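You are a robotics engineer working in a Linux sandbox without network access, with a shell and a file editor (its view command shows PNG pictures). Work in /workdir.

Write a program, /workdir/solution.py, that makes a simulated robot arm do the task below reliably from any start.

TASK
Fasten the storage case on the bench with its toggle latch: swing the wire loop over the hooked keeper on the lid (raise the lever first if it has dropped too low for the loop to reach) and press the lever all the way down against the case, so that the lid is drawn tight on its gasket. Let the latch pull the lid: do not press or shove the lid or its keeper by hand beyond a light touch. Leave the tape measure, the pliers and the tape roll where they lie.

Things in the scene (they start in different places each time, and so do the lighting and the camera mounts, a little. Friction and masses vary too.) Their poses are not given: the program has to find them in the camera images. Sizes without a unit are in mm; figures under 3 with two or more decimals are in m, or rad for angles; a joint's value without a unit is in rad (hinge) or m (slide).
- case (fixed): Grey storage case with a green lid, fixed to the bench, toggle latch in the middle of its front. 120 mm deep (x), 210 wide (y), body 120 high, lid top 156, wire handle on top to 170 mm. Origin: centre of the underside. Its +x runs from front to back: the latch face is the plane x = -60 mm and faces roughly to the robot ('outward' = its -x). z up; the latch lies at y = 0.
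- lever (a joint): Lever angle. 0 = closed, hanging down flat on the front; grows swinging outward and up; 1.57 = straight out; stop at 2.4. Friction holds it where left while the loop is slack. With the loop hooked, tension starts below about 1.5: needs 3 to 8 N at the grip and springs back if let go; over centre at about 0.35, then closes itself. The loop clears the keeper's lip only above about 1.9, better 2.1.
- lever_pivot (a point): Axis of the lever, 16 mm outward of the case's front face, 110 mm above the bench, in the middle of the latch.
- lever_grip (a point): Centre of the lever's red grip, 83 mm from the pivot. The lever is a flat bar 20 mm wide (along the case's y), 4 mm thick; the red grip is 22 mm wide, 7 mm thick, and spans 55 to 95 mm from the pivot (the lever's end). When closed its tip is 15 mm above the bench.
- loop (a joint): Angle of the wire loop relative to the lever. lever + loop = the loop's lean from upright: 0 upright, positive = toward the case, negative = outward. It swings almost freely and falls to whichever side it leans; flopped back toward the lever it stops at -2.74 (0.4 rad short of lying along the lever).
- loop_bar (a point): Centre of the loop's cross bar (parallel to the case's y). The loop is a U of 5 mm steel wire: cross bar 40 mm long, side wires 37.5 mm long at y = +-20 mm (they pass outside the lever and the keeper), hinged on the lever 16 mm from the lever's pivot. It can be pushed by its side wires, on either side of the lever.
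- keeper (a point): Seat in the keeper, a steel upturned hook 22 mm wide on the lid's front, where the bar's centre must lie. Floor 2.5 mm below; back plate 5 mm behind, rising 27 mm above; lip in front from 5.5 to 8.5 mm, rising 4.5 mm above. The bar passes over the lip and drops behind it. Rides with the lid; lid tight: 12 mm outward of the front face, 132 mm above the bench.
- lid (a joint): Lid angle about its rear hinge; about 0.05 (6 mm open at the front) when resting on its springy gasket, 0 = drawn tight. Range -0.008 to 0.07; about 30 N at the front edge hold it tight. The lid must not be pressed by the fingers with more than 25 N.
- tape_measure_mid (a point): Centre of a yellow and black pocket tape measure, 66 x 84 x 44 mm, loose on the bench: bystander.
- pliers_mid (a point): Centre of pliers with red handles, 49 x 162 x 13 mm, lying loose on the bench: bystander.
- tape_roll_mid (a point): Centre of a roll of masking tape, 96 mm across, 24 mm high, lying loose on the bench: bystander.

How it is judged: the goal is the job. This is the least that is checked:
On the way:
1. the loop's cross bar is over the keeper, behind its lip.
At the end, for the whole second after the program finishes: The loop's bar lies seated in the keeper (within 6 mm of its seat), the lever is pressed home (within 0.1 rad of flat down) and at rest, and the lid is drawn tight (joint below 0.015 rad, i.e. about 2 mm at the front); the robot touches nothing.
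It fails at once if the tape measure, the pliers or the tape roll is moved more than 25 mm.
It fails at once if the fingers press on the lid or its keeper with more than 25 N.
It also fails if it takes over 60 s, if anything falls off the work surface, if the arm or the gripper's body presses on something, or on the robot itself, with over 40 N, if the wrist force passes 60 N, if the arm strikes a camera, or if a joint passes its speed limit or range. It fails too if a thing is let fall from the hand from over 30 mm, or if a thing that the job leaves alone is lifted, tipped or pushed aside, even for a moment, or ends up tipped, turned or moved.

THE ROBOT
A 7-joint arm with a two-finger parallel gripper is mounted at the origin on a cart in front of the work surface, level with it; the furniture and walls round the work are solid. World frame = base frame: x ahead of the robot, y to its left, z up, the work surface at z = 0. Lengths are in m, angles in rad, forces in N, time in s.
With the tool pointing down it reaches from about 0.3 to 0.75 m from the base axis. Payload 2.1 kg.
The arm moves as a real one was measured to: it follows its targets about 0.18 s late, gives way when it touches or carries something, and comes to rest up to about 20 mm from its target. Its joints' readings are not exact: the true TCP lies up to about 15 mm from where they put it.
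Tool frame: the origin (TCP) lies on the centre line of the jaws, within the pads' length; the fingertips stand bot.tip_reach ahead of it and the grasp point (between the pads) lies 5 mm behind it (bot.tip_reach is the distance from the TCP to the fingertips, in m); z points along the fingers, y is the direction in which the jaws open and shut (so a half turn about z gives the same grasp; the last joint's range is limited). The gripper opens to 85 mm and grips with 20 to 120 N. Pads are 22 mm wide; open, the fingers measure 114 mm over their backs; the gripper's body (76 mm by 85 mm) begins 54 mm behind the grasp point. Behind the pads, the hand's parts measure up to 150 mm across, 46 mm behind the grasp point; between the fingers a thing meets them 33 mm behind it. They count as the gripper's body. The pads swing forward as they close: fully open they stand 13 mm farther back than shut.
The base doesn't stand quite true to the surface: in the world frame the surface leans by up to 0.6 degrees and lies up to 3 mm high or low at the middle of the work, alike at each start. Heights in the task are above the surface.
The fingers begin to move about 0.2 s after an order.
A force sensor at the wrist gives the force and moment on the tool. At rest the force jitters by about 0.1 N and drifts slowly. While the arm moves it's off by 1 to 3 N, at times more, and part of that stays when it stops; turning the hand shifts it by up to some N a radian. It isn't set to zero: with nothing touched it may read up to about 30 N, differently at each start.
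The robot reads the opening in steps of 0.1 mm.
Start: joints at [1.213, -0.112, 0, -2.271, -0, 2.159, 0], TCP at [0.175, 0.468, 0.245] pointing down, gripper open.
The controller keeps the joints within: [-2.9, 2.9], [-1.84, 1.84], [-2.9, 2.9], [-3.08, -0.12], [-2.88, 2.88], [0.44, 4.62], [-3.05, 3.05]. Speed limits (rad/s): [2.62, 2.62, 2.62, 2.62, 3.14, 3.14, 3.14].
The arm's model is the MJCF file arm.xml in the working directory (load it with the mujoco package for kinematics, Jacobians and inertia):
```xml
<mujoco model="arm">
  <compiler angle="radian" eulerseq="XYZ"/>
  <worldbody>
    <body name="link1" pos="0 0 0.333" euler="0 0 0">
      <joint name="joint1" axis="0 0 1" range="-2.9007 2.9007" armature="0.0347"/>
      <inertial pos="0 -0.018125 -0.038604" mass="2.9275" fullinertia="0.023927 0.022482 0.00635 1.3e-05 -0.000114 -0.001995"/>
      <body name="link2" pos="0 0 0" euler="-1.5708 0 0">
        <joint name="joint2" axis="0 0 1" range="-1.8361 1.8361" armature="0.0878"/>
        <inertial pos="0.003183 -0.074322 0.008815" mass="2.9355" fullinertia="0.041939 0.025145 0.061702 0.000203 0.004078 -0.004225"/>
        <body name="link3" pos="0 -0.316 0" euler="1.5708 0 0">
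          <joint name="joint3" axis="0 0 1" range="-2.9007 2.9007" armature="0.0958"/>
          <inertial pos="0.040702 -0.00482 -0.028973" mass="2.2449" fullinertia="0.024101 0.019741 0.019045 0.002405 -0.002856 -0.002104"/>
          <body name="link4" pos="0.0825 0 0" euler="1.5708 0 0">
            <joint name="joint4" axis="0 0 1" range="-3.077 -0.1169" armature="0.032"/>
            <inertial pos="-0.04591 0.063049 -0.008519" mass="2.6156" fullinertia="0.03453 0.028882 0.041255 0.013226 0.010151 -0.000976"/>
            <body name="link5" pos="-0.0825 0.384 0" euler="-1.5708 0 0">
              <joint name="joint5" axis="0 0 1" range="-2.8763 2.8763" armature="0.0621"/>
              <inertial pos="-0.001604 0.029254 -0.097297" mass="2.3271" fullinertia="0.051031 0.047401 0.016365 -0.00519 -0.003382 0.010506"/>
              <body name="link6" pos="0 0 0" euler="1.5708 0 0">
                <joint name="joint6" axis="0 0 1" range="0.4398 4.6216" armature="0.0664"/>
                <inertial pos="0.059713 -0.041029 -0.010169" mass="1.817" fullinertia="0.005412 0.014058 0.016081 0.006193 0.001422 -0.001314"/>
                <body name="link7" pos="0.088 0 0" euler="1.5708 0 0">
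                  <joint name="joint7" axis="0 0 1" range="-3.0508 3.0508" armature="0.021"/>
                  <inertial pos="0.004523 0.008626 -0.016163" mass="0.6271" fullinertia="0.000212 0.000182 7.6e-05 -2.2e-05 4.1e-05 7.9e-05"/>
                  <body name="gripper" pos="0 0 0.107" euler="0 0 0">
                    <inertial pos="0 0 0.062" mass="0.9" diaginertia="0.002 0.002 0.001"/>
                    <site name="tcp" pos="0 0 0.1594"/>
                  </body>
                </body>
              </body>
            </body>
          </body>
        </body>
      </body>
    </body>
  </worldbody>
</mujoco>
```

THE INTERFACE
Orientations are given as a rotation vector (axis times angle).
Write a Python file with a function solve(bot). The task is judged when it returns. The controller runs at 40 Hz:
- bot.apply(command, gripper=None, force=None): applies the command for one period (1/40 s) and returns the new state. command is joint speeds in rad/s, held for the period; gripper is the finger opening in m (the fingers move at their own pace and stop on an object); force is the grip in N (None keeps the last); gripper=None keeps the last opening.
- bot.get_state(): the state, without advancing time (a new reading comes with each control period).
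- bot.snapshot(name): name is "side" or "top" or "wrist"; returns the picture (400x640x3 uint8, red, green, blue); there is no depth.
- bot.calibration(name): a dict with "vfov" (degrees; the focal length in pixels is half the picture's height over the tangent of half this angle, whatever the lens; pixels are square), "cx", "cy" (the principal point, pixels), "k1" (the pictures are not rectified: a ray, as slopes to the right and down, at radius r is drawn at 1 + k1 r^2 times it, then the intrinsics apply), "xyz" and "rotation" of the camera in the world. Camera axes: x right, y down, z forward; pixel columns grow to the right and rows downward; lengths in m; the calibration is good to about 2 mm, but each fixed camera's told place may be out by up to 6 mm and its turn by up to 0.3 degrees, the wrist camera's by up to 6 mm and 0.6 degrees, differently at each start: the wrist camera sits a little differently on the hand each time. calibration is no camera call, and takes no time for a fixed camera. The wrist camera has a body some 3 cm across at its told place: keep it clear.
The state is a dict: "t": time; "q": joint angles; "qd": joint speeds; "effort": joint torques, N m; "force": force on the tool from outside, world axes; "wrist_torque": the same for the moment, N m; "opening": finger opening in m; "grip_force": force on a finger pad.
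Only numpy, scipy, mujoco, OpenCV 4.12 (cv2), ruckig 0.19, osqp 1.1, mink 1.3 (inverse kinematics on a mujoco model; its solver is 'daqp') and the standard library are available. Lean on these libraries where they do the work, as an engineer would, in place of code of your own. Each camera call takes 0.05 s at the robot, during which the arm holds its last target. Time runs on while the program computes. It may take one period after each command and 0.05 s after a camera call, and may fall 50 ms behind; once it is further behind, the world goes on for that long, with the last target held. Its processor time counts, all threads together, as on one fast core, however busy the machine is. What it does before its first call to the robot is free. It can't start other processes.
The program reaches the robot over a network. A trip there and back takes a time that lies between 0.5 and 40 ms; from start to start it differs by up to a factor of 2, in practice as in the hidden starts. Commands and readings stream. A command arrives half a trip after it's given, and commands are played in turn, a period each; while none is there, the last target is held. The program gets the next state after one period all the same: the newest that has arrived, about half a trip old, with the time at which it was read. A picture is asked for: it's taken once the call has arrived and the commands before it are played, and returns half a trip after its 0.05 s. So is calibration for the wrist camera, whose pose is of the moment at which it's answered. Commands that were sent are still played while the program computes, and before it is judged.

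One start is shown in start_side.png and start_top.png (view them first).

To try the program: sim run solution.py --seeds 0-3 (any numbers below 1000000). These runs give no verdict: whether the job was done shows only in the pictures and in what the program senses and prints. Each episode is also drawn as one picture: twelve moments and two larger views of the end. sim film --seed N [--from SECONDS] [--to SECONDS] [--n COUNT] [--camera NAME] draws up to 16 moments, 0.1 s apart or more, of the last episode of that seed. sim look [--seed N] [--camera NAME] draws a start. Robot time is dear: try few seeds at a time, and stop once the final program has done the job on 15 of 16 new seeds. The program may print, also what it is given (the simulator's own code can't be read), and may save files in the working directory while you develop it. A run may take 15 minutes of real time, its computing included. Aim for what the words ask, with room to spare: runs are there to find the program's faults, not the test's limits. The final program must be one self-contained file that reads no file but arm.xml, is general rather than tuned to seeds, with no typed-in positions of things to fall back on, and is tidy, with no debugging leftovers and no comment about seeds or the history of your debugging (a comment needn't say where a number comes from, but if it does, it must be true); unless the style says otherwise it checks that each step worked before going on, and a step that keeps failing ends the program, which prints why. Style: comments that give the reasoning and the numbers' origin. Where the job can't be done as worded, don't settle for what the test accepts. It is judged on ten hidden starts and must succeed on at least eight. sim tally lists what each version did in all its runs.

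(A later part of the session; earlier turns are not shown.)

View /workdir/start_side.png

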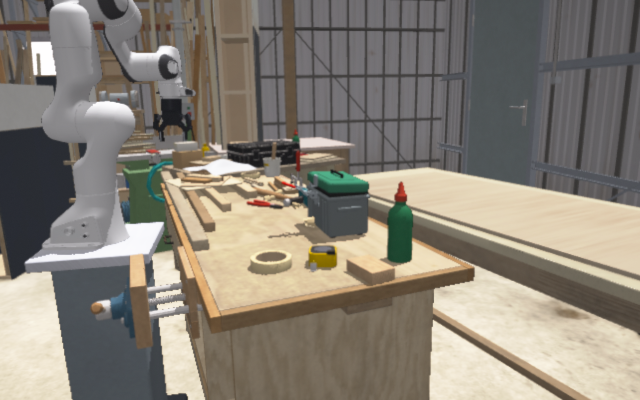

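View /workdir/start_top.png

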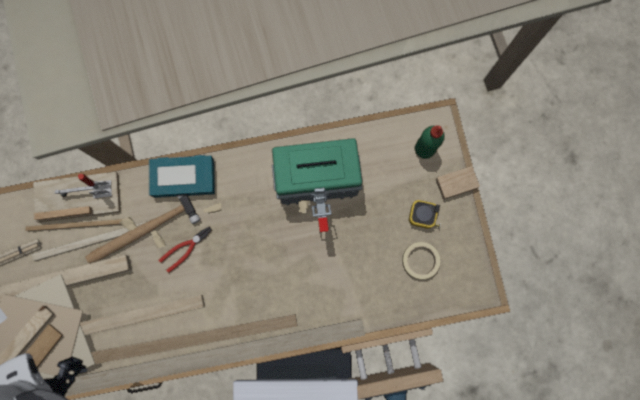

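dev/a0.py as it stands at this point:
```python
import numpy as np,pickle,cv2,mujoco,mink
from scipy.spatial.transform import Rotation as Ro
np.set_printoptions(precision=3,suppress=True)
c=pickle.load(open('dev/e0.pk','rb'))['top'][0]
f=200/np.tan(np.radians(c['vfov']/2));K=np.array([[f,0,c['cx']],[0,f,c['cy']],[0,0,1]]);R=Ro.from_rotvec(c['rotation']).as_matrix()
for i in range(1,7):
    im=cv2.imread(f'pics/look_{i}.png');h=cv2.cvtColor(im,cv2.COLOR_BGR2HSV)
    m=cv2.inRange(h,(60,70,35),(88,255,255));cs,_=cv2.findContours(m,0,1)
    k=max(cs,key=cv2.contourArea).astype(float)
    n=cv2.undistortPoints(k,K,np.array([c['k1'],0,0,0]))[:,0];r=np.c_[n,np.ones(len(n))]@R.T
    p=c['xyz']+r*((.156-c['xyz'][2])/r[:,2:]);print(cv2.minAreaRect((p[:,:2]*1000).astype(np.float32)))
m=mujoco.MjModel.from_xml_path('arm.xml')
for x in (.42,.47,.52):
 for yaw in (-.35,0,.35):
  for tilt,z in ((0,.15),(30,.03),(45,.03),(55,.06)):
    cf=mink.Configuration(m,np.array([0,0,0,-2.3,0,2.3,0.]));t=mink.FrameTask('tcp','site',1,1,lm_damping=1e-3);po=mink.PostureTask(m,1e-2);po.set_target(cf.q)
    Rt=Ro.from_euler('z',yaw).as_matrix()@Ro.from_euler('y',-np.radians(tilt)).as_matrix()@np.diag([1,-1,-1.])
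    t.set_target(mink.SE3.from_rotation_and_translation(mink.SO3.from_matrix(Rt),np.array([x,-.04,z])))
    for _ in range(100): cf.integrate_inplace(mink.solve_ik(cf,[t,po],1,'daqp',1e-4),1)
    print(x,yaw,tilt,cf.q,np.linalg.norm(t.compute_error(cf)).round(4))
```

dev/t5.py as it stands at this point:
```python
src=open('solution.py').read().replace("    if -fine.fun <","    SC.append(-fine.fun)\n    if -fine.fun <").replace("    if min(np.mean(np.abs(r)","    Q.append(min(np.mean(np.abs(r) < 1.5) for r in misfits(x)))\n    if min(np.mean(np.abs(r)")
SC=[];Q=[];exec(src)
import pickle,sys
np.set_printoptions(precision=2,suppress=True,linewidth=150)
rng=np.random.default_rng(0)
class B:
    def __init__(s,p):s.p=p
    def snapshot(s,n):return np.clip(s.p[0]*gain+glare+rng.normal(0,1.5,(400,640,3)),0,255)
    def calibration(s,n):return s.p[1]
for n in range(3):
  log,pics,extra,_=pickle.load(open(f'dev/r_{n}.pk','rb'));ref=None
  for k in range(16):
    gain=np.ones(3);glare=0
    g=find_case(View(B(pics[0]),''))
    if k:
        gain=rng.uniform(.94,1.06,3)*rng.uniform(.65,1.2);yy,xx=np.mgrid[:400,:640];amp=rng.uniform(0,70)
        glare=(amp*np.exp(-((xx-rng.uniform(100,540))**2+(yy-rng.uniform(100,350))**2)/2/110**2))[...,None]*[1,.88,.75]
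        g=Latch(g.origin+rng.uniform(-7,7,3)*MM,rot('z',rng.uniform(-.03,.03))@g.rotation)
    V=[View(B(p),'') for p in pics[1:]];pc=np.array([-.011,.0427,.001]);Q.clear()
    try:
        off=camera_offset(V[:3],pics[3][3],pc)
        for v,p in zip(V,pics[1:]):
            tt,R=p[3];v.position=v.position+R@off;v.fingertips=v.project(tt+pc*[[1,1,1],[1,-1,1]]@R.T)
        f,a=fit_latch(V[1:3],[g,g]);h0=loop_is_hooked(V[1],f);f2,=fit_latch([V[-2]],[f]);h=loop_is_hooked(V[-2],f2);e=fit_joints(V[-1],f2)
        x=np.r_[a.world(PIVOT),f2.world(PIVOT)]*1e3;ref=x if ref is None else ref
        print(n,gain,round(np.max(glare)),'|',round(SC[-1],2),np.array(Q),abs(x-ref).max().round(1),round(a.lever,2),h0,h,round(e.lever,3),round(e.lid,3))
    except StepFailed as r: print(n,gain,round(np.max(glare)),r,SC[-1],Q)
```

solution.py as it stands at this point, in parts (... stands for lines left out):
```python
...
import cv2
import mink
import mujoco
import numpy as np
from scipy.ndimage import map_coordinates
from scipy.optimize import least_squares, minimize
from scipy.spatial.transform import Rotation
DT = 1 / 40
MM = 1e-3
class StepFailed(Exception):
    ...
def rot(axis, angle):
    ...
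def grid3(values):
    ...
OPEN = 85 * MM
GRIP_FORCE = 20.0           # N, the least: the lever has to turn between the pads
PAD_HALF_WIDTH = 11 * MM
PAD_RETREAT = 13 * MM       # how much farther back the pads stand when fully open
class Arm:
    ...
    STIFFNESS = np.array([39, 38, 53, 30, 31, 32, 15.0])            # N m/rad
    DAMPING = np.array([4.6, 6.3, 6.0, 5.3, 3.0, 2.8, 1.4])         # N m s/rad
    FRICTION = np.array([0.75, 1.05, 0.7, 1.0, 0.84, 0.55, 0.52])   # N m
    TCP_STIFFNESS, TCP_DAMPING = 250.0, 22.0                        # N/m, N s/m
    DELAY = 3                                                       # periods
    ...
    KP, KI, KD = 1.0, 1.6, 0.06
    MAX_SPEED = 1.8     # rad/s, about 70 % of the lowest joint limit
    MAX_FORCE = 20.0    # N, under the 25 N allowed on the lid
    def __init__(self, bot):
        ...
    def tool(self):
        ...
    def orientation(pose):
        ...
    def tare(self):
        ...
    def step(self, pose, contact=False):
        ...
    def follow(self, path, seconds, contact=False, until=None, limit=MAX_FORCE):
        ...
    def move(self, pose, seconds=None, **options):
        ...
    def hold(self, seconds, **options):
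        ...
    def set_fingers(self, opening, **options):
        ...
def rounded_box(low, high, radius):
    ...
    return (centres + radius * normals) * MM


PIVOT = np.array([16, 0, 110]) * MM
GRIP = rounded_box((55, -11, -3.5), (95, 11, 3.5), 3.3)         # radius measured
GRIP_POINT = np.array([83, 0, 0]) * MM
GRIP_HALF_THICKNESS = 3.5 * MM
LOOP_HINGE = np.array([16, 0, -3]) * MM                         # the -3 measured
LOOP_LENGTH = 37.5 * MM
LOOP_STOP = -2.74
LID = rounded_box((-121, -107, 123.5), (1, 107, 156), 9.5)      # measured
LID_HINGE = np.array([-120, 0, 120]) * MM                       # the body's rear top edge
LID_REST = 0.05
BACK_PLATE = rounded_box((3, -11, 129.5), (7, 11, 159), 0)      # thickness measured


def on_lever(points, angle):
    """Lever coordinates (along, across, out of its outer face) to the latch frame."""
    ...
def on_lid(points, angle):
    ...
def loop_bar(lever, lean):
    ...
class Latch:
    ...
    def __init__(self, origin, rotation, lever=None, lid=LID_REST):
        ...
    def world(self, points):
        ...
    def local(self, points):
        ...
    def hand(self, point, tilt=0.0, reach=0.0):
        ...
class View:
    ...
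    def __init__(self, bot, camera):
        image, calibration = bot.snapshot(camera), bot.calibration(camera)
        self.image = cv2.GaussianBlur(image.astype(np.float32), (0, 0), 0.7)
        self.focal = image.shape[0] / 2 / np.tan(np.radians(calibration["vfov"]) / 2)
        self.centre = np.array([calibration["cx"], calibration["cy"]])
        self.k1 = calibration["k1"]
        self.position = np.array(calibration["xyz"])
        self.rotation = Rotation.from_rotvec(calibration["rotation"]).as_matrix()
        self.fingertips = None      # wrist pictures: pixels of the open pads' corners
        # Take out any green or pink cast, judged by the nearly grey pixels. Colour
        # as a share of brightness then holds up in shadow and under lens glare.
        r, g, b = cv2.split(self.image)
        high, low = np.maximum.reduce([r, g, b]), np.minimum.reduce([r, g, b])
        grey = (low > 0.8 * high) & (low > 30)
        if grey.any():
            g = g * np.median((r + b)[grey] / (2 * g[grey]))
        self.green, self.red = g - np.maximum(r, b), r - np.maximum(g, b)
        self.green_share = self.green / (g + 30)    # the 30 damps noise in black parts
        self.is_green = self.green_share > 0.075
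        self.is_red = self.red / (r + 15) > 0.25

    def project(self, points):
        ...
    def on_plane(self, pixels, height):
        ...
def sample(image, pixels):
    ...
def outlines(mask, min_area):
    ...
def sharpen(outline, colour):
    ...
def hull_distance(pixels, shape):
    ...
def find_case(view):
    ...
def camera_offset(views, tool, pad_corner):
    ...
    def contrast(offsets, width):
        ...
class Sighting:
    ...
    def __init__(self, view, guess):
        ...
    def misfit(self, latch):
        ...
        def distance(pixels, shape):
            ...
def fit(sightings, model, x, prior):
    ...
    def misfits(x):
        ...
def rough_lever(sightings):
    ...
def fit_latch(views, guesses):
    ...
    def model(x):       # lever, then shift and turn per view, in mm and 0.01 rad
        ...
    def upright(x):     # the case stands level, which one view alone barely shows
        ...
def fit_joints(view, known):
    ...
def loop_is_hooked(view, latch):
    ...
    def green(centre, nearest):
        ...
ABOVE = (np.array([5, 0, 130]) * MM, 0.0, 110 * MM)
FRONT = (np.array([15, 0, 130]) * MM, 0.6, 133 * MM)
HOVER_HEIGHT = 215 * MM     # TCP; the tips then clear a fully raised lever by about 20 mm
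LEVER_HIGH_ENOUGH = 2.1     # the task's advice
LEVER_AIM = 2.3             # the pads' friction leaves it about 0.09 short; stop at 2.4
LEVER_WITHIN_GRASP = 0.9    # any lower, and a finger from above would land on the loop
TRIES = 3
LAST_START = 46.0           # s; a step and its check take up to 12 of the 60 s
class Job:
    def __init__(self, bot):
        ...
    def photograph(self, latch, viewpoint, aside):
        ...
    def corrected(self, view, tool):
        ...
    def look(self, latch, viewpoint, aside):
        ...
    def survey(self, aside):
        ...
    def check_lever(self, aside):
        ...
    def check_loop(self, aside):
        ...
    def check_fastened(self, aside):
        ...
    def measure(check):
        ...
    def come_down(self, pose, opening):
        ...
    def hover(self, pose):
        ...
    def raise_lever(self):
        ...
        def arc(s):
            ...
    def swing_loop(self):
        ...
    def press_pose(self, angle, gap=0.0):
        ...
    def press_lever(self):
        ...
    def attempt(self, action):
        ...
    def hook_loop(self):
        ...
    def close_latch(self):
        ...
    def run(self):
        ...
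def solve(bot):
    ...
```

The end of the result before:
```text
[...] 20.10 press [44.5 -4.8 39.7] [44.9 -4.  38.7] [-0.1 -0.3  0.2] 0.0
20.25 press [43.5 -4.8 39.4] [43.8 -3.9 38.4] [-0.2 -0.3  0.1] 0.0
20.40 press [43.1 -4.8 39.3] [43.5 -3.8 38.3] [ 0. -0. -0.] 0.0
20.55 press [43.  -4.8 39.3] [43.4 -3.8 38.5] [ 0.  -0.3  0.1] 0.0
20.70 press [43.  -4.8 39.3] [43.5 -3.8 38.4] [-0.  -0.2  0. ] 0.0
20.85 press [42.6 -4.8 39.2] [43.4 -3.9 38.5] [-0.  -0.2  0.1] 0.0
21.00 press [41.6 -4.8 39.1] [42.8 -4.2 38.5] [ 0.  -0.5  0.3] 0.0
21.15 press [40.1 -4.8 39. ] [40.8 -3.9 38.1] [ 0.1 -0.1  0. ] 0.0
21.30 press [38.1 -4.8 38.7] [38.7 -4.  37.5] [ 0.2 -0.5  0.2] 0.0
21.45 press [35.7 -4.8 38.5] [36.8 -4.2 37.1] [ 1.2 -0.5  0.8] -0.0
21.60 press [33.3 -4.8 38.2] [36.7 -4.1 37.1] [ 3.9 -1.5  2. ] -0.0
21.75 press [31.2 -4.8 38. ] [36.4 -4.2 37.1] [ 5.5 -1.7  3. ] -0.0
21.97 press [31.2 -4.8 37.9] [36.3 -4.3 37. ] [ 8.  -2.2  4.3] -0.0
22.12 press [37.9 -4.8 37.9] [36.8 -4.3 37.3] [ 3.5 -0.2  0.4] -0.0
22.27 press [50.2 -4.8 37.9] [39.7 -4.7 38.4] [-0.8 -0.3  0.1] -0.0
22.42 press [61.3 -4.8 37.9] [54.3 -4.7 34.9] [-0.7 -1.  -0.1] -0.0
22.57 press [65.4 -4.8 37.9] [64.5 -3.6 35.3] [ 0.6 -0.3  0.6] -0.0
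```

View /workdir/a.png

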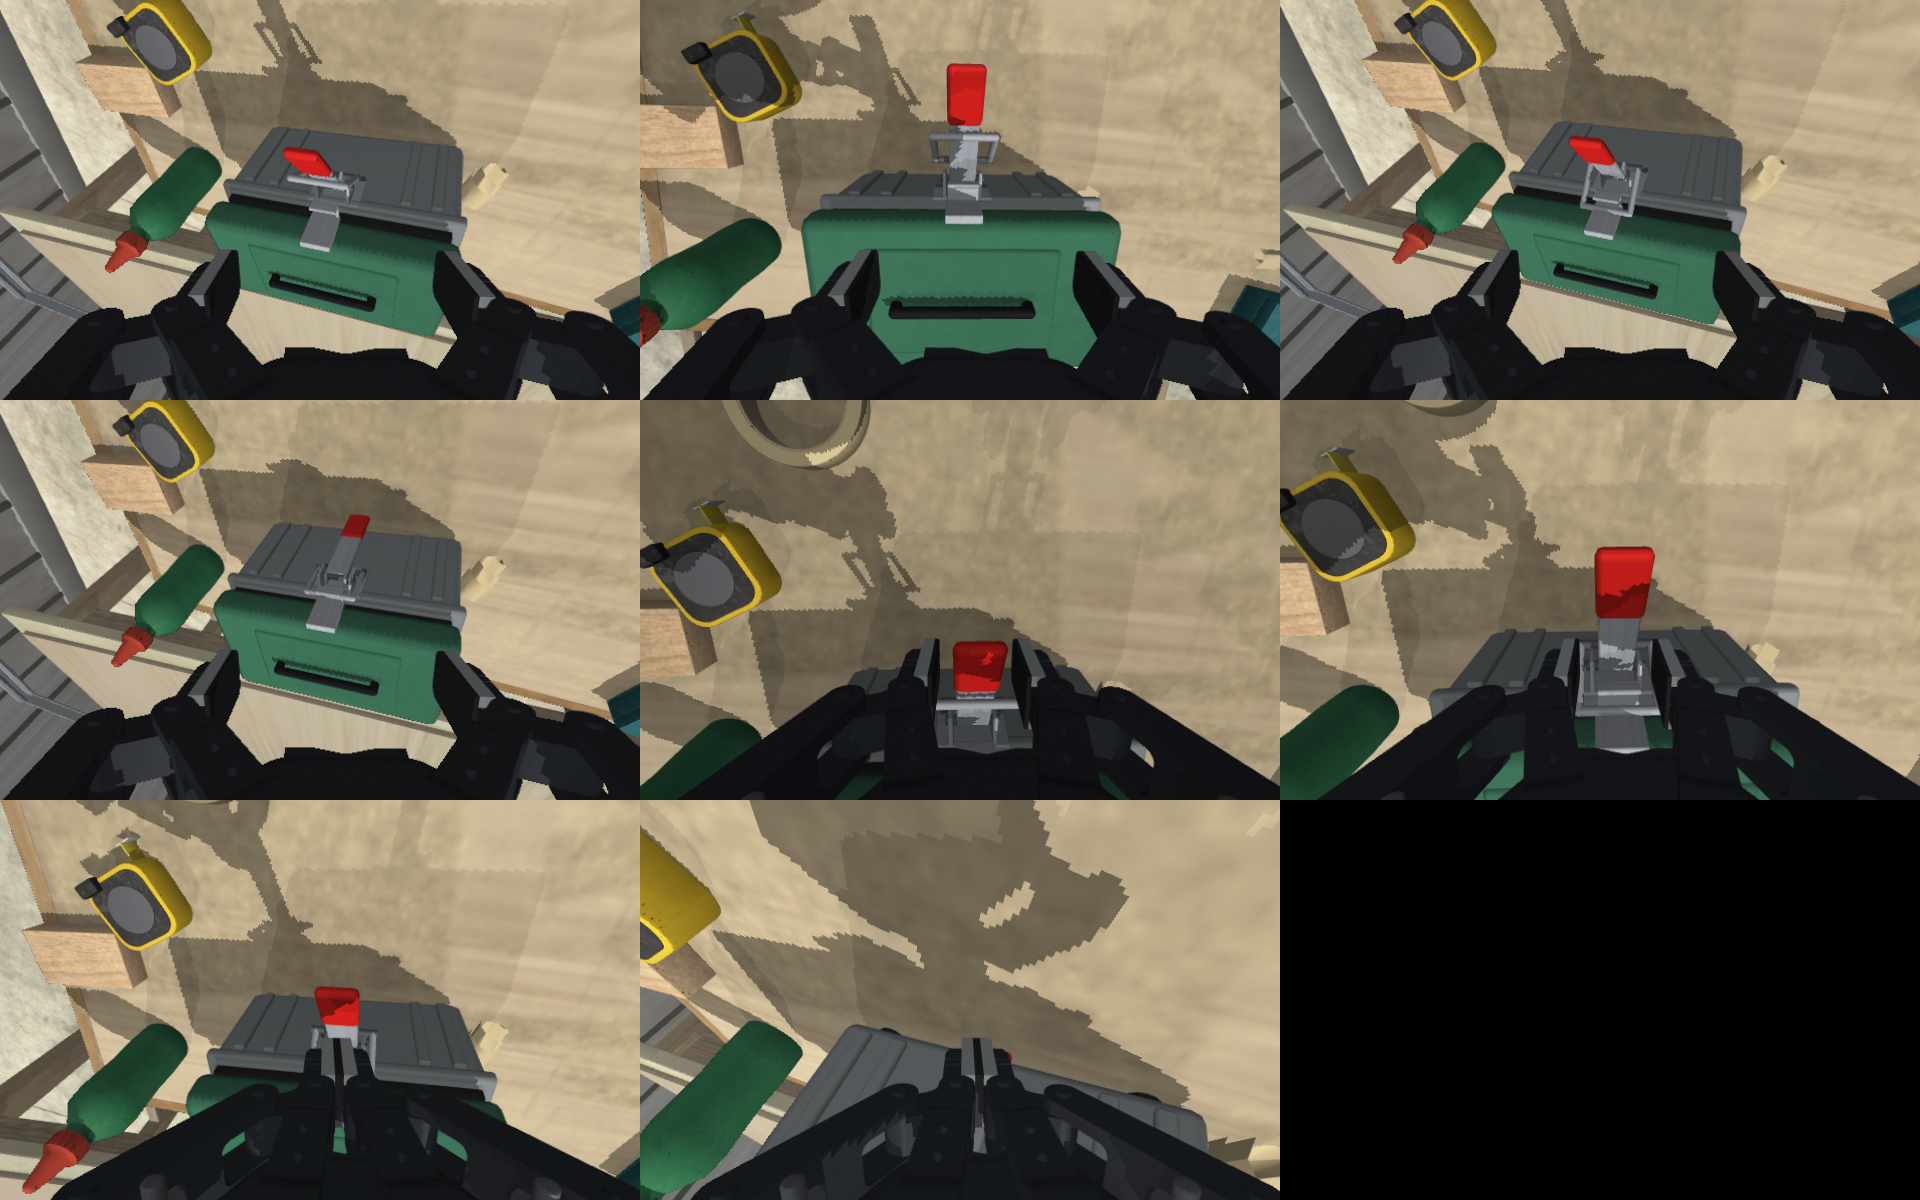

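```bash
cd /workdir; python - <<'E'
s=open('solution.py').read()
def rep(a,b):
    global s
    assert s.count(a)==1,a
    s=s.replace(a,b)
rep('''        self.green, self.red = g - np.maximum(r, b), r - np.maximum(g, b)
''','''        # The first term is near zero on grey and on the bench's tan and hardly moves
        # with a warm or cool light; the second shuts out the teal and yellow things.
        self.green = np.minimum(g - 0.65 * r - 0.35 * b, 2.5 * (g - np.maximum(r, b)))
        self.red = r - np.maximum(g, b)
''')
rep("self.green_share > 0.075","self.green_share > 0.085")
open('solution.py','w').write(s)
E
export OMP_NUM_THREADS=1; python dev/t7.py; python dev/t5.py > dev/o.txt; grep -c "False True" dev/o.txt; grep -v "False True" dev/o.txt; sort -t'[' -k3 dev/o.txt | head -4;  python - <<'E'
exec(open('solution.py').read())
import pickle
F=[l.split()[-1] for l in open('dev/looks.txt')][::2]+[f'pics/look_{i}.png' for i in range(1,7)]
c=pickle.load(open('dev/e0.pk','rb'))['top'][0]
class B:
    def __init__(s,p):s.p=p
    def snapshot(s,n):return s.p[0]
    def calibration(s,n):return s.p[1]
S=[]
for a in F:
    v=View(B((cv2.imread(a)[...,::-1],c)),'');find_case(v)
    o=max(outlines(v.is_green,1000),key=len);S.append(np.sort(cv2.minAreaRect((v.on_plane(o,.156)[:,:2]*1e3).astype('f4'))[1]))
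print(np.min(S,0),np.max(S,0))
E
```

```text
dev/s_60113.pk [0.77 0.8  0.   0.55 1.41] [0.84 0.87 0.66 1.15 1.42]
dev/s_61524.pk [0.83 0.81 0.   0.44 2.2 ] [0.94 0.86 0.67 1.48 2.21]
dev/s_63202.pk [0.83 0.84 0.   0.06 2.09] [0.91 0.91 0.64 0.36 2.09]
dev/r_0.pk [0.92 0.95 0.   0.1  2.25] [0.99 0.98 0.44 0.23 2.26]
dev/r_1.pk [0.92 0.93 0.   0.01 1.26] [0.96 0.98 0.84 0.16 1.27]
48
1 [0.74 0.68 0.7 ] 65 | 0.65 [0.69 0.79 0.76] 0.7 1.28 False True 0.044 -0.002
1 [0.82 0.85 0.9 ] 59 | 0.67 [0.81 0.91 0.78] 0.2 1.27 False True 0.02 -0.002
1 [1.09 1.09 1.03] 32 | 0.74 [0.9  0.88 0.78] 0.6 1.28 False True 0.025 -0.001
0 [0.89 0.91 0.88] 32 | 0.66 [0.9  0.89 0.77] 0.2 2.25 False True 0.025 -0.002
[115.01799774 203.59564209] [124.58164978 213.71810913]
```

```bash
cd /workdir; sed -i "s/# the -3 measured/# the -3 judged from pictures/; s/# the body's rear top edge/# taken as the body's rear top edge/" solution.py; sed -n '/^# -* the latch/,/^# -* the job/p' solution.py; awk 'length>100' solution.py; md5sum solution.py; sim run solution.py --seeds 200-203
```

```text
# ------------------------------------------------------------------ the latch
# Latch frame: origin at the foot of the case's front face, x outward, z up.
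# Sizes are the task's, except where marked as measured in wrist pictures.

def rounded_box(low, high, radius):
    """Points whose convex hull is a box with rounded edges (arguments in mm)."""
    normals = grid3([-1, -0.45, -1e-6, 1e-6, 0.45, 1] if radius else [-1.0, 1.0])
    normals = normals[np.abs(normals).max(axis=1) == 1]
    normals /= np.linalg.norm(normals, axis=1, keepdims=True)
    centres = np.where(normals > 0, np.subtract(high, radius), np.add(low, radius))
    return (centres + radius * normals) * MM


PIVOT = np.array([16, 0, 110]) * MM
GRIP = rounded_box((55, -11, -3.5), (95, 11, 3.5), 3.3)         # radius measured
GRIP_POINT = np.array([83, 0, 0]) * MM
GRIP_HALF_THICKNESS = 3.5 * MM
LOOP_HINGE = np.array([16, 0, -3]) * MM                         # the -3 judged from pictures
LOOP_LENGTH = 37.5 * MM
LOOP_STOP = -2.74
LID = rounded_box((-121, -107, 123.5), (1, 107, 156), 9.5)      # measured
LID_HINGE = np.array([-120, 0, 120]) * MM                       # taken as the body's rear top edge
LID_REST = 0.05
BACK_PLATE = rounded_box((3, -11, 129.5), (7, 11, 159), 0)      # thickness measured


def on_lever(points, angle):
    """Lever coordinates (along, across, out of its outer face) to the latch frame."""
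    return PIVOT + points @ rot("y", np.pi / 2 - angle).T


def on_lid(points, angle):
    """Where points of the tight lid lie when it stands open by `angle`."""
    return LID_HINGE + (points - LID_HINGE) @ rot("y", -angle).T


def loop_bar(lever, lean):
    return on_lever(LOOP_HINGE, lever) + LOOP_LENGTH * np.array([-np.sin(lean), 0, np.cos(lean)])


class Latch:
    """The latch frame in the robot's own coordinates, and the joints' angles."""

    def __init__(self, origin, rotation, lever=None, lid=LID_REST):
        self.origin, self.rotation, self.lever, self.lid = origin, rotation, lever, lid

    def world(self, points):
        return self.origin + points @ self.rotation.T

    def local(self, points):
        return (points - self.origin) @ self.rotation

    def hand(self, point, tilt=0.0, reach=0.0):
        """Hand pose, jaws across the lever, with `point` lying `reach` ahead of the TCP."""
        yaw = np.arctan2(-self.rotation[1, 0], -self.rotation[0, 0])
        pose = np.r_[self.world(np.asarray(point)), yaw, tilt]
        pose[:3] -= reach * Arm.orientation(pose)[:, 2]
        return pose


# --------------------------------------------------------------------- vision

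class View:
    """A picture with the camera's pose and lens, and its red and green parts."""

    def __init__(self, bot, camera):
        image, calibration = bot.snapshot(camera), bot.calibration(camera)
        self.image = cv2.GaussianBlur(image.astype(np.float32), (0, 0), 0.7)
        self.focal = image.shape[0] / 2 / np.tan(np.radians(calibration["vfov"]) / 2)
        self.centre = np.array([calibration["cx"], calibration["cy"]])
        self.k1 = calibration["k1"]
        self.position = np.array(calibration["xyz"])
        self.rotation = Rotation.from_rotvec(calibration["rotation"]).as_matrix()
        self.fingertips = None      # wrist pictures: pixels of the open pads' corners
        # Take out any green or pink cast, judged by the nearly grey pixels. Colour
        # as a share of brightness then holds up in shadow and under lens glare.
        r, g, b = cv2.split(self.image)
        high, low = np.maximum.reduce([r, g, b]), np.minimum.reduce([r, g, b])
        grey = (low > 0.8 * high) & (low > 30)
        if grey.any():
            g = g * np.median((r + b)[grey] / (2 * g[grey]))
        # The first term is near zero on grey and on the bench's tan and hardly moves
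        # with a warm or cool light; the second shuts out the teal and yellow things.
        self.green = np.minimum(g - 0.65 * r - 0.35 * b, 2.5 * (g - np.maximum(r, b)))
        self.red = r - np.maximum(g, b)
        self.green_share = self.green / (g + 30)    # the 30 damps noise in black parts
        self.is_green = self.green_share > 0.085
        self.is_red = self.red / (r + 15) > 0.25

    def project(self, points):
        p = (points - self.position) @ self.rotation
        slope = p[..., :2] / p[..., 2:]
        stretch = 1 + self.k1 * np.sum(slope ** 2, axis=-1, keepdims=True)
        return self.centre + self.focal * slope * stretch

    def on_plane(self, pixels, height):
        K = np.array([[self.focal, 0, self.centre[0]], [0, self.focal, self.centre[1]], [0, 0, 1]])
        slope = cv2.undistortPoints(pixels[:, None], K, np.array([self.k1, 0, 0, 0]))[:, 0]
        rays = np.c_[slope, np.ones(len(slope))] @ self.rotation.T
        return self.position + rays * (height - self.position[2]) / rays[:, 2:]


def sample(image, pixels):
    return map_coordinates(image, [pixels[..., 1], pixels[..., 0]], order=1, mode="nearest")


def outlines(mask, min_area):
    found, _ = cv2.findContours(mask.astype(np.uint8), cv2.RETR_EXTERNAL, cv2.CHAIN_APPROX_NONE)
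    return [c[:, 0].astype(float) for c in found if cv2.contourArea(c) >= min_area]


def sharpen(outline, colour):
    """Move an outline onto the steepest colour change, whatever the threshold was."""
    tangent = np.roll(outline, -2, axis=0) - np.roll(outline, 2, axis=0)
    normal = tangent[:, ::-1] * [1, -1] / (np.linalg.norm(tangent, axis=1, keepdims=True) + 1e-9)
    steps = np.arange(-3, 3.01, 0.5)
    profile = sample(colour, outline[:, None] + steps[:, None] * normal[:, None])
    weight = np.diff(profile, axis=1) ** 4 + 1e-9
    return outline + normal * (weight @ (steps[:-1] + 0.25) / weight.sum(axis=1))[:, None]


def hull_distance(pixels, shape):
    """Signed distance of pixels from the convex hull of `shape`, positive outside."""
    hull = shape[cv2.convexHull(shape.astype(np.float32), returnPoints=False)[:, 0]]
    edge = np.roll(hull, -1, axis=0) - hull
    length = np.linalg.norm(edge, axis=1)
    keep = length > 0.05
    normal = edge[keep, ::-1] * [1, -1] / length[keep, None]
    return (pixels @ normal.T - np.sum(hull[keep] * normal, axis=1)).max(axis=1)


def find_case(view):
    """Rough latch frame from the lid's top, as the top camera sees it."""
    for outline in outlines(view.is_green, 1000):
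        points = view.on_plane(outline, 156 * MM)[:, :2] / MM
        centre, size, angle = cv2.minAreaRect(points.astype(np.float32))
        if abs(max(size) - 210) < 25 and abs(min(size) - 120) < 25:
            yaw = np.radians(angle + (90 if size[0] > size[1] else 0))
            yaw = (yaw + np.pi / 2) % np.pi - np.pi / 2     # the front faces the robot
            rotation = rot("z", yaw + np.pi)
            return Latch((np.r_[centre, 0] + 60 * rotation[:, 0]) * MM, rotation)
    raise StepFailed("the top camera shows no green lid of the right size")


def camera_offset(views, tool, pad_corner):
    """The wrist camera's true place less its told one, in tool axes.

    The told place is out by up to 6 mm, the whole clearance beside the lever.
    The open pads stand still in the picture at a known place on the hand, so
    the camera is shifted until their edges fit. Keeping each pixel's brightest
    value over several views sets the dark pads against a light ground.
    `tool` is the hand's pose in the last view.
    """
    view, (tcp, axes) = views[-1], tool
    image = np.log(np.max([v.image.mean(axis=2) for v in views], axis=0) + 20)
    # (from, to, brighter side) in mm from the tip corner nearest the camera. As
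    # measured, a pad is 3 mm of black rubber on a grey plate, 7 mm in all.
    edges = [((0, 0, 0), (20, 0, 0), (0, -1, 0)),
             ((0, 0.5, 0), (0, 3, 0), (0, 0, 1)),
             ((0, 3, 0), (0, 6.5, 0), (0, 0, 1)),
             ((0, 3, -2), (0, 3, -30), (0, 1, 0))]
    points, beside = [], []
    for mirror in ([1, 1, 1], [1, -1, 1]):
        for start, end, bright in edges:
            line = pad_corner + np.linspace(start, end, 8) * MM
            points.append(line * mirror)
            beside.append((line + np.multiply(bright, 0.1 * MM)) * mirror)
    points, beside = (tcp + np.vstack(p) @ axes.T for p in (points, beside))
    normal = view.project(beside) - view.project(points)
    normal /= np.linalg.norm(normal, axis=1, keepdims=True)

    def contrast(offsets, width):
        at = view.project(points - (offsets * MM @ axes.T)[..., None, :])
        rise = sample(image, at + width * normal) - sample(image, at - width * normal)
        return np.tanh(rise / 0.4).mean(axis=-1)

    offsets = grid3(np.arange(-9.0, 9.1))
    best = offsets[np.argmax(contrast(offsets, 2.0))]
    fine = minimize(lambda x: -contrast(x, 0.7), best, method="Nelder-Mead",
                    options=dict(initial_simplex=best + np.eye(4, 3), xatol=0.05))
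    if -fine.fun < 0.25:        # good fits score 0.5 or more
        raise StepFailed("the wrist camera does not show the fingertips")
    return fine.x * MM


class Sighting:
    """The outlines of the red grip and the green lid in one wrist picture."""

    def __init__(self, view, guess):
        self.view = view
        # The pliers and the bottle's cap are red too: take the blob on the grip's
        # arc. 50 pixels cover the 25 mm by which the first guess can be out.
        self.angles = np.linspace(0, 2.4, 25)
        self.arc = view.project(guess.world(np.array(
            [on_lever(GRIP.mean(axis=0), a) for a in self.angles])))
        reds = outlines(view.is_red, 80)
        gaps = [np.linalg.norm(self.arc - c.mean(axis=0), axis=1).min() for c in reds]
        if not reds or min(gaps) > 50:
            raise StepFailed("the wrist camera does not show the red grip")
        self.grip = sharpen(reds[np.argmin(gaps)], view.red)[::2]

        # The grip shows how far to the side the guess is out.
        nearest = self.arc[np.argmin(np.linalg.norm(self.arc - self.grip.mean(axis=0), axis=1))]
        shape = view.project(guess.world(on_lid(LID, LID_REST)))
        shape[:, 0] += self.grip[:, 0].mean() - nearest[0]
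        greens = [sharpen(c, view.green) for c in outlines(view.is_green, 300)]
        lid = np.vstack([np.empty((0, 2))] + greens)
        # The green bottle can adjoin the lid in the picture: keep to the lid's width,
        # with 10 pixels to spare for the guess's error in distance.
        beside = np.maximum(shape[:, 0].min() - lid[:, 0], lid[:, 0] - shape[:, 0].max())
        lid = lid[(beside < 10) & (hull_distance(lid, shape) < 35)]
        # Drop the stretches where the fingers, not the lid, may make the outline.
        (left, top), (right, _) = view.fingertips
        between = (lid[:, 0] > left + 20) & (lid[:, 0] < right - 20)
        self.lid = lid[lid[:, 1] < top + np.where(between, 15, -6)][::2]
        if len(self.lid) < 50:
            raise StepFailed("the wrist camera does not show the green lid")

    def misfit(self, latch):
        """Pixel distances of the outlines from the model's; the keeper notches the lid's."""
        def distance(pixels, shape):
            return hull_distance(pixels, self.view.project(latch.world(shape)))
        return (distance(self.grip, on_lever(GRIP, latch.lever)),
                np.maximum(distance(self.lid, on_lid(LID, latch.lid)),
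                           -distance(self.lid, on_lid(BACK_PLATE, latch.lid))))


def fit(sightings, model, x, prior):
    """Robust fit of model(x), a latch for each sighting, from the start value x."""
    def misfits(x):
        return [r for s, latch in zip(sightings, model(x)) for r in s.misfit(latch)]

    # A gentle loss draws the model in from afar, a hard one then drops clutter.
    for loss, pixels in (("soft_l1", 3.0), ("cauchy", 1.0)):
        x = least_squares(lambda x: np.concatenate(misfits(x) + [prior(x)]), x,
                          loss=loss, f_scale=pixels, ftol=1e-4, max_nfev=30).x
    if min(np.mean(np.abs(r) < 1.5) for r in misfits(x)) < 0.55:
        raise StepFailed("the latch's model does not fit the wrist picture")
    return model(x)


def rough_lever(sightings):
    costs = sum(np.sum((s.arc - s.grip.mean(axis=0)) ** 2, axis=1) for s in sightings)
    return sightings[0].angles[np.argmin(costs)]


def fit_latch(views, guesses):
    """The latch's frame in each view, and the lever angle common to them.

    The joint readings' error changes with the arm's posture (by 6 mm between
    the two viewpoints, as measured), so each view gets a frame of its own,
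    to be used for work at that view's tilt of the hand.
    """
    sightings = [Sighting(v, g) for v, g in zip(views, guesses)]

    def model(x):       # lever, then shift and turn per view, in mm and 0.01 rad
        latches = []
        for guess, change in zip(guesses, x[1:].reshape(-1, 6)):
            heading = np.arctan2(guess.rotation[1, 0], guess.rotation[0, 0])
            rotation = Rotation.from_rotvec(change[3:] / 100).as_matrix() @ rot("z", heading)
            origin = guess.world(PIVOT) + change[:3] * MM - rotation @ PIVOT
            latches.append(Latch(origin, rotation, x[0] / 100))
        return latches

    def upright(x):     # the case stands level, which one view alone barely shows
        return np.tile(x[1:].reshape(-1, 6)[:, 3:5].ravel() / 2, 8)

    start = np.r_[100 * rough_lever(sightings), np.zeros(6 * len(views))]
    return fit(sightings, model, start, upright)


def fit_joints(view, known):
    """Lever and lid angles, seen from the viewpoint at which `known` was measured."""
    sightings = [Sighting(view, known)]
    return fit(sightings, lambda x: [Latch(known.origin, known.rotation, *(x / 100))],
               np.array([100 * rough_lever(sightings), 2.0]), lambda x: [])[0]


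def loop_is_hooked(view, latch):
    """Whether the bar rests on the keeper's back plate, which is behind the lip.

    There, and nowhere else, its ends hide the green lid on both sides of the
    keeper: compare 14 to 19 mm from the middle with 28 to 33 mm, past its ends.
    """
    plate = on_lid(np.array([9.5, 0, 143]) * MM, latch.lid)     # 7 mm + the wire's radius
    lean = np.arcsin((on_lever(LOOP_HINGE, latch.lever)[0] - plate[0]) / LOOP_LENGTH)

    def green(centre, nearest):
        ys = np.arange(nearest, nearest + 5.1)
        pixels = view.project(latch.world(centre + np.outer(np.r_[-ys, ys], [0, MM, 0])))
        return sample(view.green_share, pixels).reshape(2, -1).mean(axis=1)

    for rise in np.arange(-4, 4.1):
        centre = loop_bar(latch.lever, lean) + [0, 0, rise * MM]
        lid = green(centre, 28)
        if np.all(lid > 0.07) and np.all(green(centre, 14) < 0.55 * lid):
            return True
    return False


# -------------------------------------------------------------------- the job
09ac3f9b2530ee078c774011555fde6f  solution.py
seed 200: ran (32.51 s, 0.36 s of it while the program computed)
  peaks (forces smoothed over 0.04 s; joint_speed as a share of its limit): {'wrist_N': 8.85, 'joint_speed': 0.47}
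  printed:
    lever found at 1.88 rad
    lever raised to 2.19 rad
    loop is over the keeper
    lever at 0.03 rad, lid at -0.002 rad
    the case is fastened
seed 201: ran (33.77 s, 0.23 s of it while the program computed)
  peaks (forces smoothed over 0.04 s; joint_speed as a share of its limit): {'wrist_N': 8.88, 'joint_speed': 0.47}
  printed:
    lever found at 1.64 rad
    check_lever failed: the latch's model does not fit the wrist picture
    lever raised to 2.21 rad
    loop is over the keeper
    lever at 0.03 rad, lid at -0.002 rad
    the case is fastened
seed 202: ran (33.1 s, 0.23 s of it while the program computed)
  peaks (forces smoothed over 0.04 s; joint_speed as a share of its limit): {'wrist_N': 8.15, 'joint_speed': 0.46}
  printed:
    lever found at 1.56 rad
    lever raised to 2.21 rad
    loop is over the keeper
    lever at 0.03 rad, lid at -0.001 rad
    the case is fastened
seed 203: ran (33.08 s, 0.23 s of it while the program computed)
  peaks (forces smoothed over 0.04 s; joint_speed as a share of its limit): {'wrist_N': 9.18, 'joint_speed': 0.48}
  printed:
    lever found at 1.57 rad
    lever raised to 2.21 rad
    loop is over the keeper
    lever at 0.04 rad, lid at -0.003 rad
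    the case is fastened
seed 200 drawn, picture: /workdir/pics/film_21_200.png
seed 201 drawn, picture: /workdir/pics/film_21_201.png
seed 202 drawn, picture: /workdir/pics/film_21_202.png
seed 203 drawn, picture: /workdir/pics/film_21_203.png
4 run
```

```bash
cd /workdir; sim film --seed 201 --from 13 --to 14.8 --n 4 --camera wrist; cp pics/part_*_201.png a.png
```

View /workdir/a.png

```text
picture: /workdir/pics/part_3_201.png
```

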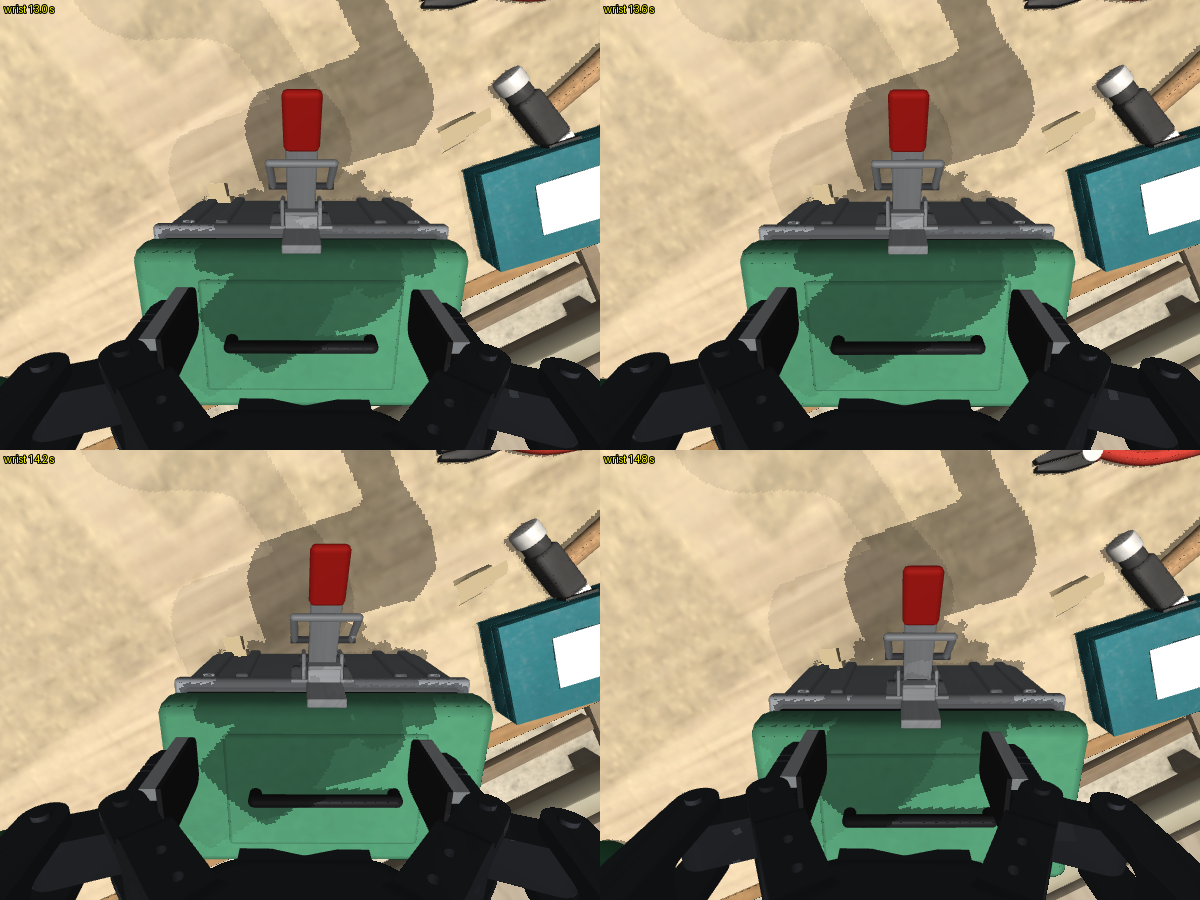

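```bash
cd /workdir; cp solution.py dev/prev.py; python - <<'E'
s=open('solution.py').read()
def rep(a,b):
    global s
    assert s.count(a)==1,a
    s=s.replace(a,b)
rep('''    def local(self, points):
        return (points - self.origin) @ self.rotation

''','')
rep('''        self.angles = np.linspace(0, 2.4, 25)
        self.arc = view.project(guess.world(np.array(
            [on_lever(GRIP.mean(axis=0), a) for a in self.angles])))
''','''        grips = view.project(guess.world(np.array([on_lever(GRIP, a) for a in LEVER_ANGLES])))
        arc = grips.mean(axis=1)
''')
rep("np.linalg.norm(self.arc - c.mean(axis=0)","np.linalg.norm(arc - c.mean(axis=0)")
rep('''        # The grip shows how far to the side the guess is out.
        nearest = self.arc[np.argmin(np.linalg.norm(self.arc - self.grip.mean(axis=0), axis=1))]
''','''        # Rate each lever angle. The arc folds back on itself in the picture, so the
        # blob's place suits two angles; its size and shape, weighted up, tell which.
        shifts = self.grip.mean(axis=0) - arc
        self.costs = np.array([d @ d + 50 * np.mean(hull_distance(self.grip - d, grip) ** 2)
                               for d, grip in zip(shifts, grips)])

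        # The grip also shows how far to the side the guess is out.
''')
rep("self.grip[:, 0].mean() - nearest[0]","shifts[np.argmin(self.costs), 0]")
rep('''    costs = sum(np.sum((s.arc - s.grip.mean(axis=0)) ** 2, axis=1) for s in sightings)
    return sightings[0].angles[np.argmin(costs)]
''','''    return LEVER_ANGLES[np.argmin(sum(s.costs for s in sightings))]
''')
rep("GRIP_POINT = np","LEVER_ANGLES = np.linspace(0, 2.4, 25)\nGRIP_POINT = np")
open('solution.py','w').write(s)
E
cat > dev/t8.py <<'E'
import sys
exec(open('dev/t5.py').read().split('for n in range(3)')[0].replace('solution.py',sys.argv[1]));import glob
gain=1;glare=0
for fn,ws,tp,ks in [('dev/r_0.pk',1,0,(3,)),('dev/r_1.pk',1,0,(3,4)),('dev/r_2.pk',1,0,(3,4)),('dev/r_3.pk',0,1,(3,))]+[(f,0,1,(3,)) for f in glob.glob('dev/s_*')]:
  log,pics,extra,_=pickle.load(open(fn,'rb'));pc=np.array([-.011,.0427,.001]);g=find_case(View(B(pics[tp]),''))
  off=camera_offset([View(B(pics[i]),'') for i in (ws,2,3)],pics[3][3],pc)
  def V(i):
    v=View(B(pics[i]),'');tt,R=pics[i][3];v.position=v.position+R@off;v.fingertips=v.project(tt+pc*[[1,1,1],[1,-1,1]]@R.T);return v
  f,a=fit_latch([V(2),V(3)],[g,g])
  for k in ks:
    v=V(k);o=[]
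    for i in range(12):
      try:o.append(fit_latch([v],[Latch(a.origin+rng.uniform(-3,3,3)*MM,a.rotation)])[0].lever)
      except StepFailed:o.append(-1)
    print(fn,k,np.array(o))
E
export OMP_NUM_THREADS=1; python dev/t8.py dev/prev.py; echo; python dev/t8.py solution.py; python dev/t7.py; python dev/t5.py | grep -c "False True"; awk 'length>100' solution.py
```

```text
dev/r_0.pk 3 [-1.   -1.   -1.   -1.   -1.   -1.   -1.   -1.   -1.   -1.    2.26 -1.  ]
dev/r_1.pk 3 [1.27 1.27 1.27 1.27 1.27 1.27 1.27 1.27 1.27 1.27 1.27 1.27]
dev/r_1.pk 4 [-1.    2.12 -1.   -1.    2.12  2.12  2.12  2.12 -1.    2.12  2.12 -1.  ]
dev/r_2.pk 3 [1.8 1.8 1.8 1.8 1.8 1.8 1.8 1.8 1.8 1.8 1.8 1.8]
dev/r_2.pk 4 [-1 -1 -1 -1 -1 -1 -1 -1 -1 -1 -1 -1]
dev/r_3.pk 3 [-1.    2.21  2.21 -1.    2.21  2.21 -1.   -1.    2.21  2.21  2.21  2.21]
dev/s_61524.pk 3 [-1.    2.21  2.21  2.21 -1.   -1.    2.21  2.21  2.21  2.21 -1.   -1.  ]
dev/s_60113.pk 3 [1.4 1.4 1.4 1.4 1.4 1.4 1.4 1.4 1.4 1.4 1.4 1.4]
dev/s_63202.pk 3 [ 2.09  2.09  2.09  2.09  2.09  2.09 -1.    2.09 -1.    2.09  2.09  2.09]

dev/r_0.pk 3 [2.26 2.26 2.26 2.26 2.26 2.26 2.26 2.26 2.26 2.26 2.26 2.26]
dev/r_1.pk 3 [1.27 1.27 1.27 1.27 1.27 1.27 1.27 1.27 1.27 1.27 1.27 1.27]
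dev/r_1.pk 4 [2.12 2.12 2.12 2.12 2.12 2.12 2.12 2.12 2.12 2.12 2.12 2.12]
dev/r_2.pk 3 [1.8 1.8 1.8 1.8 1.8 1.8 1.8 1.8 1.8 1.8 1.8 1.8]
dev/r_2.pk 4 [2.11 2.11 2.11 2.11 2.11 2.11 2.11 2.11 2.11 2.11 2.11 2.11]
dev/r_3.pk 3 [2.21 2.21 2.21 2.21 2.21 2.21 2.21 2.21 2.21 2.21 2.21 2.21]
dev/s_61524.pk 3 [2.21 2.21 2.21 2.21 2.21 2.21 2.21 2.21 2.21 2.21 2.21 2.21]
dev/s_60113.pk 3 [1.4 1.4 1.4 1.4 1.4 1.4 1.4 1.4 1.4 1.4 1.4 1.4]
dev/s_63202.pk 3 [2.09 2.09 2.09 2.09 2.09 2.09 2.09 2.09 2.09 2.09 2.09 2.09]
dev/s_60113.pk [0.77 0.8  0.   0.54 1.41] [0.84 0.87 0.78 1.16 1.42]
dev/s_61524.pk [0.83 0.81 0.   0.8  2.2 ] [0.93 0.86 0.53 1.46 2.21]
dev/s_63202.pk [0.83 0.84 0.   0.08 2.09] [0.91 0.91 0.6  0.36 2.09]
dev/r_0.pk [0.92 0.95 0.   0.1  2.25] [0.99 0.98 0.53 0.2  2.26]
dev/r_1.pk [0.92 0.93 0.   0.01 1.26] [0.96 0.98 0.95 0.15 1.27]
48
```

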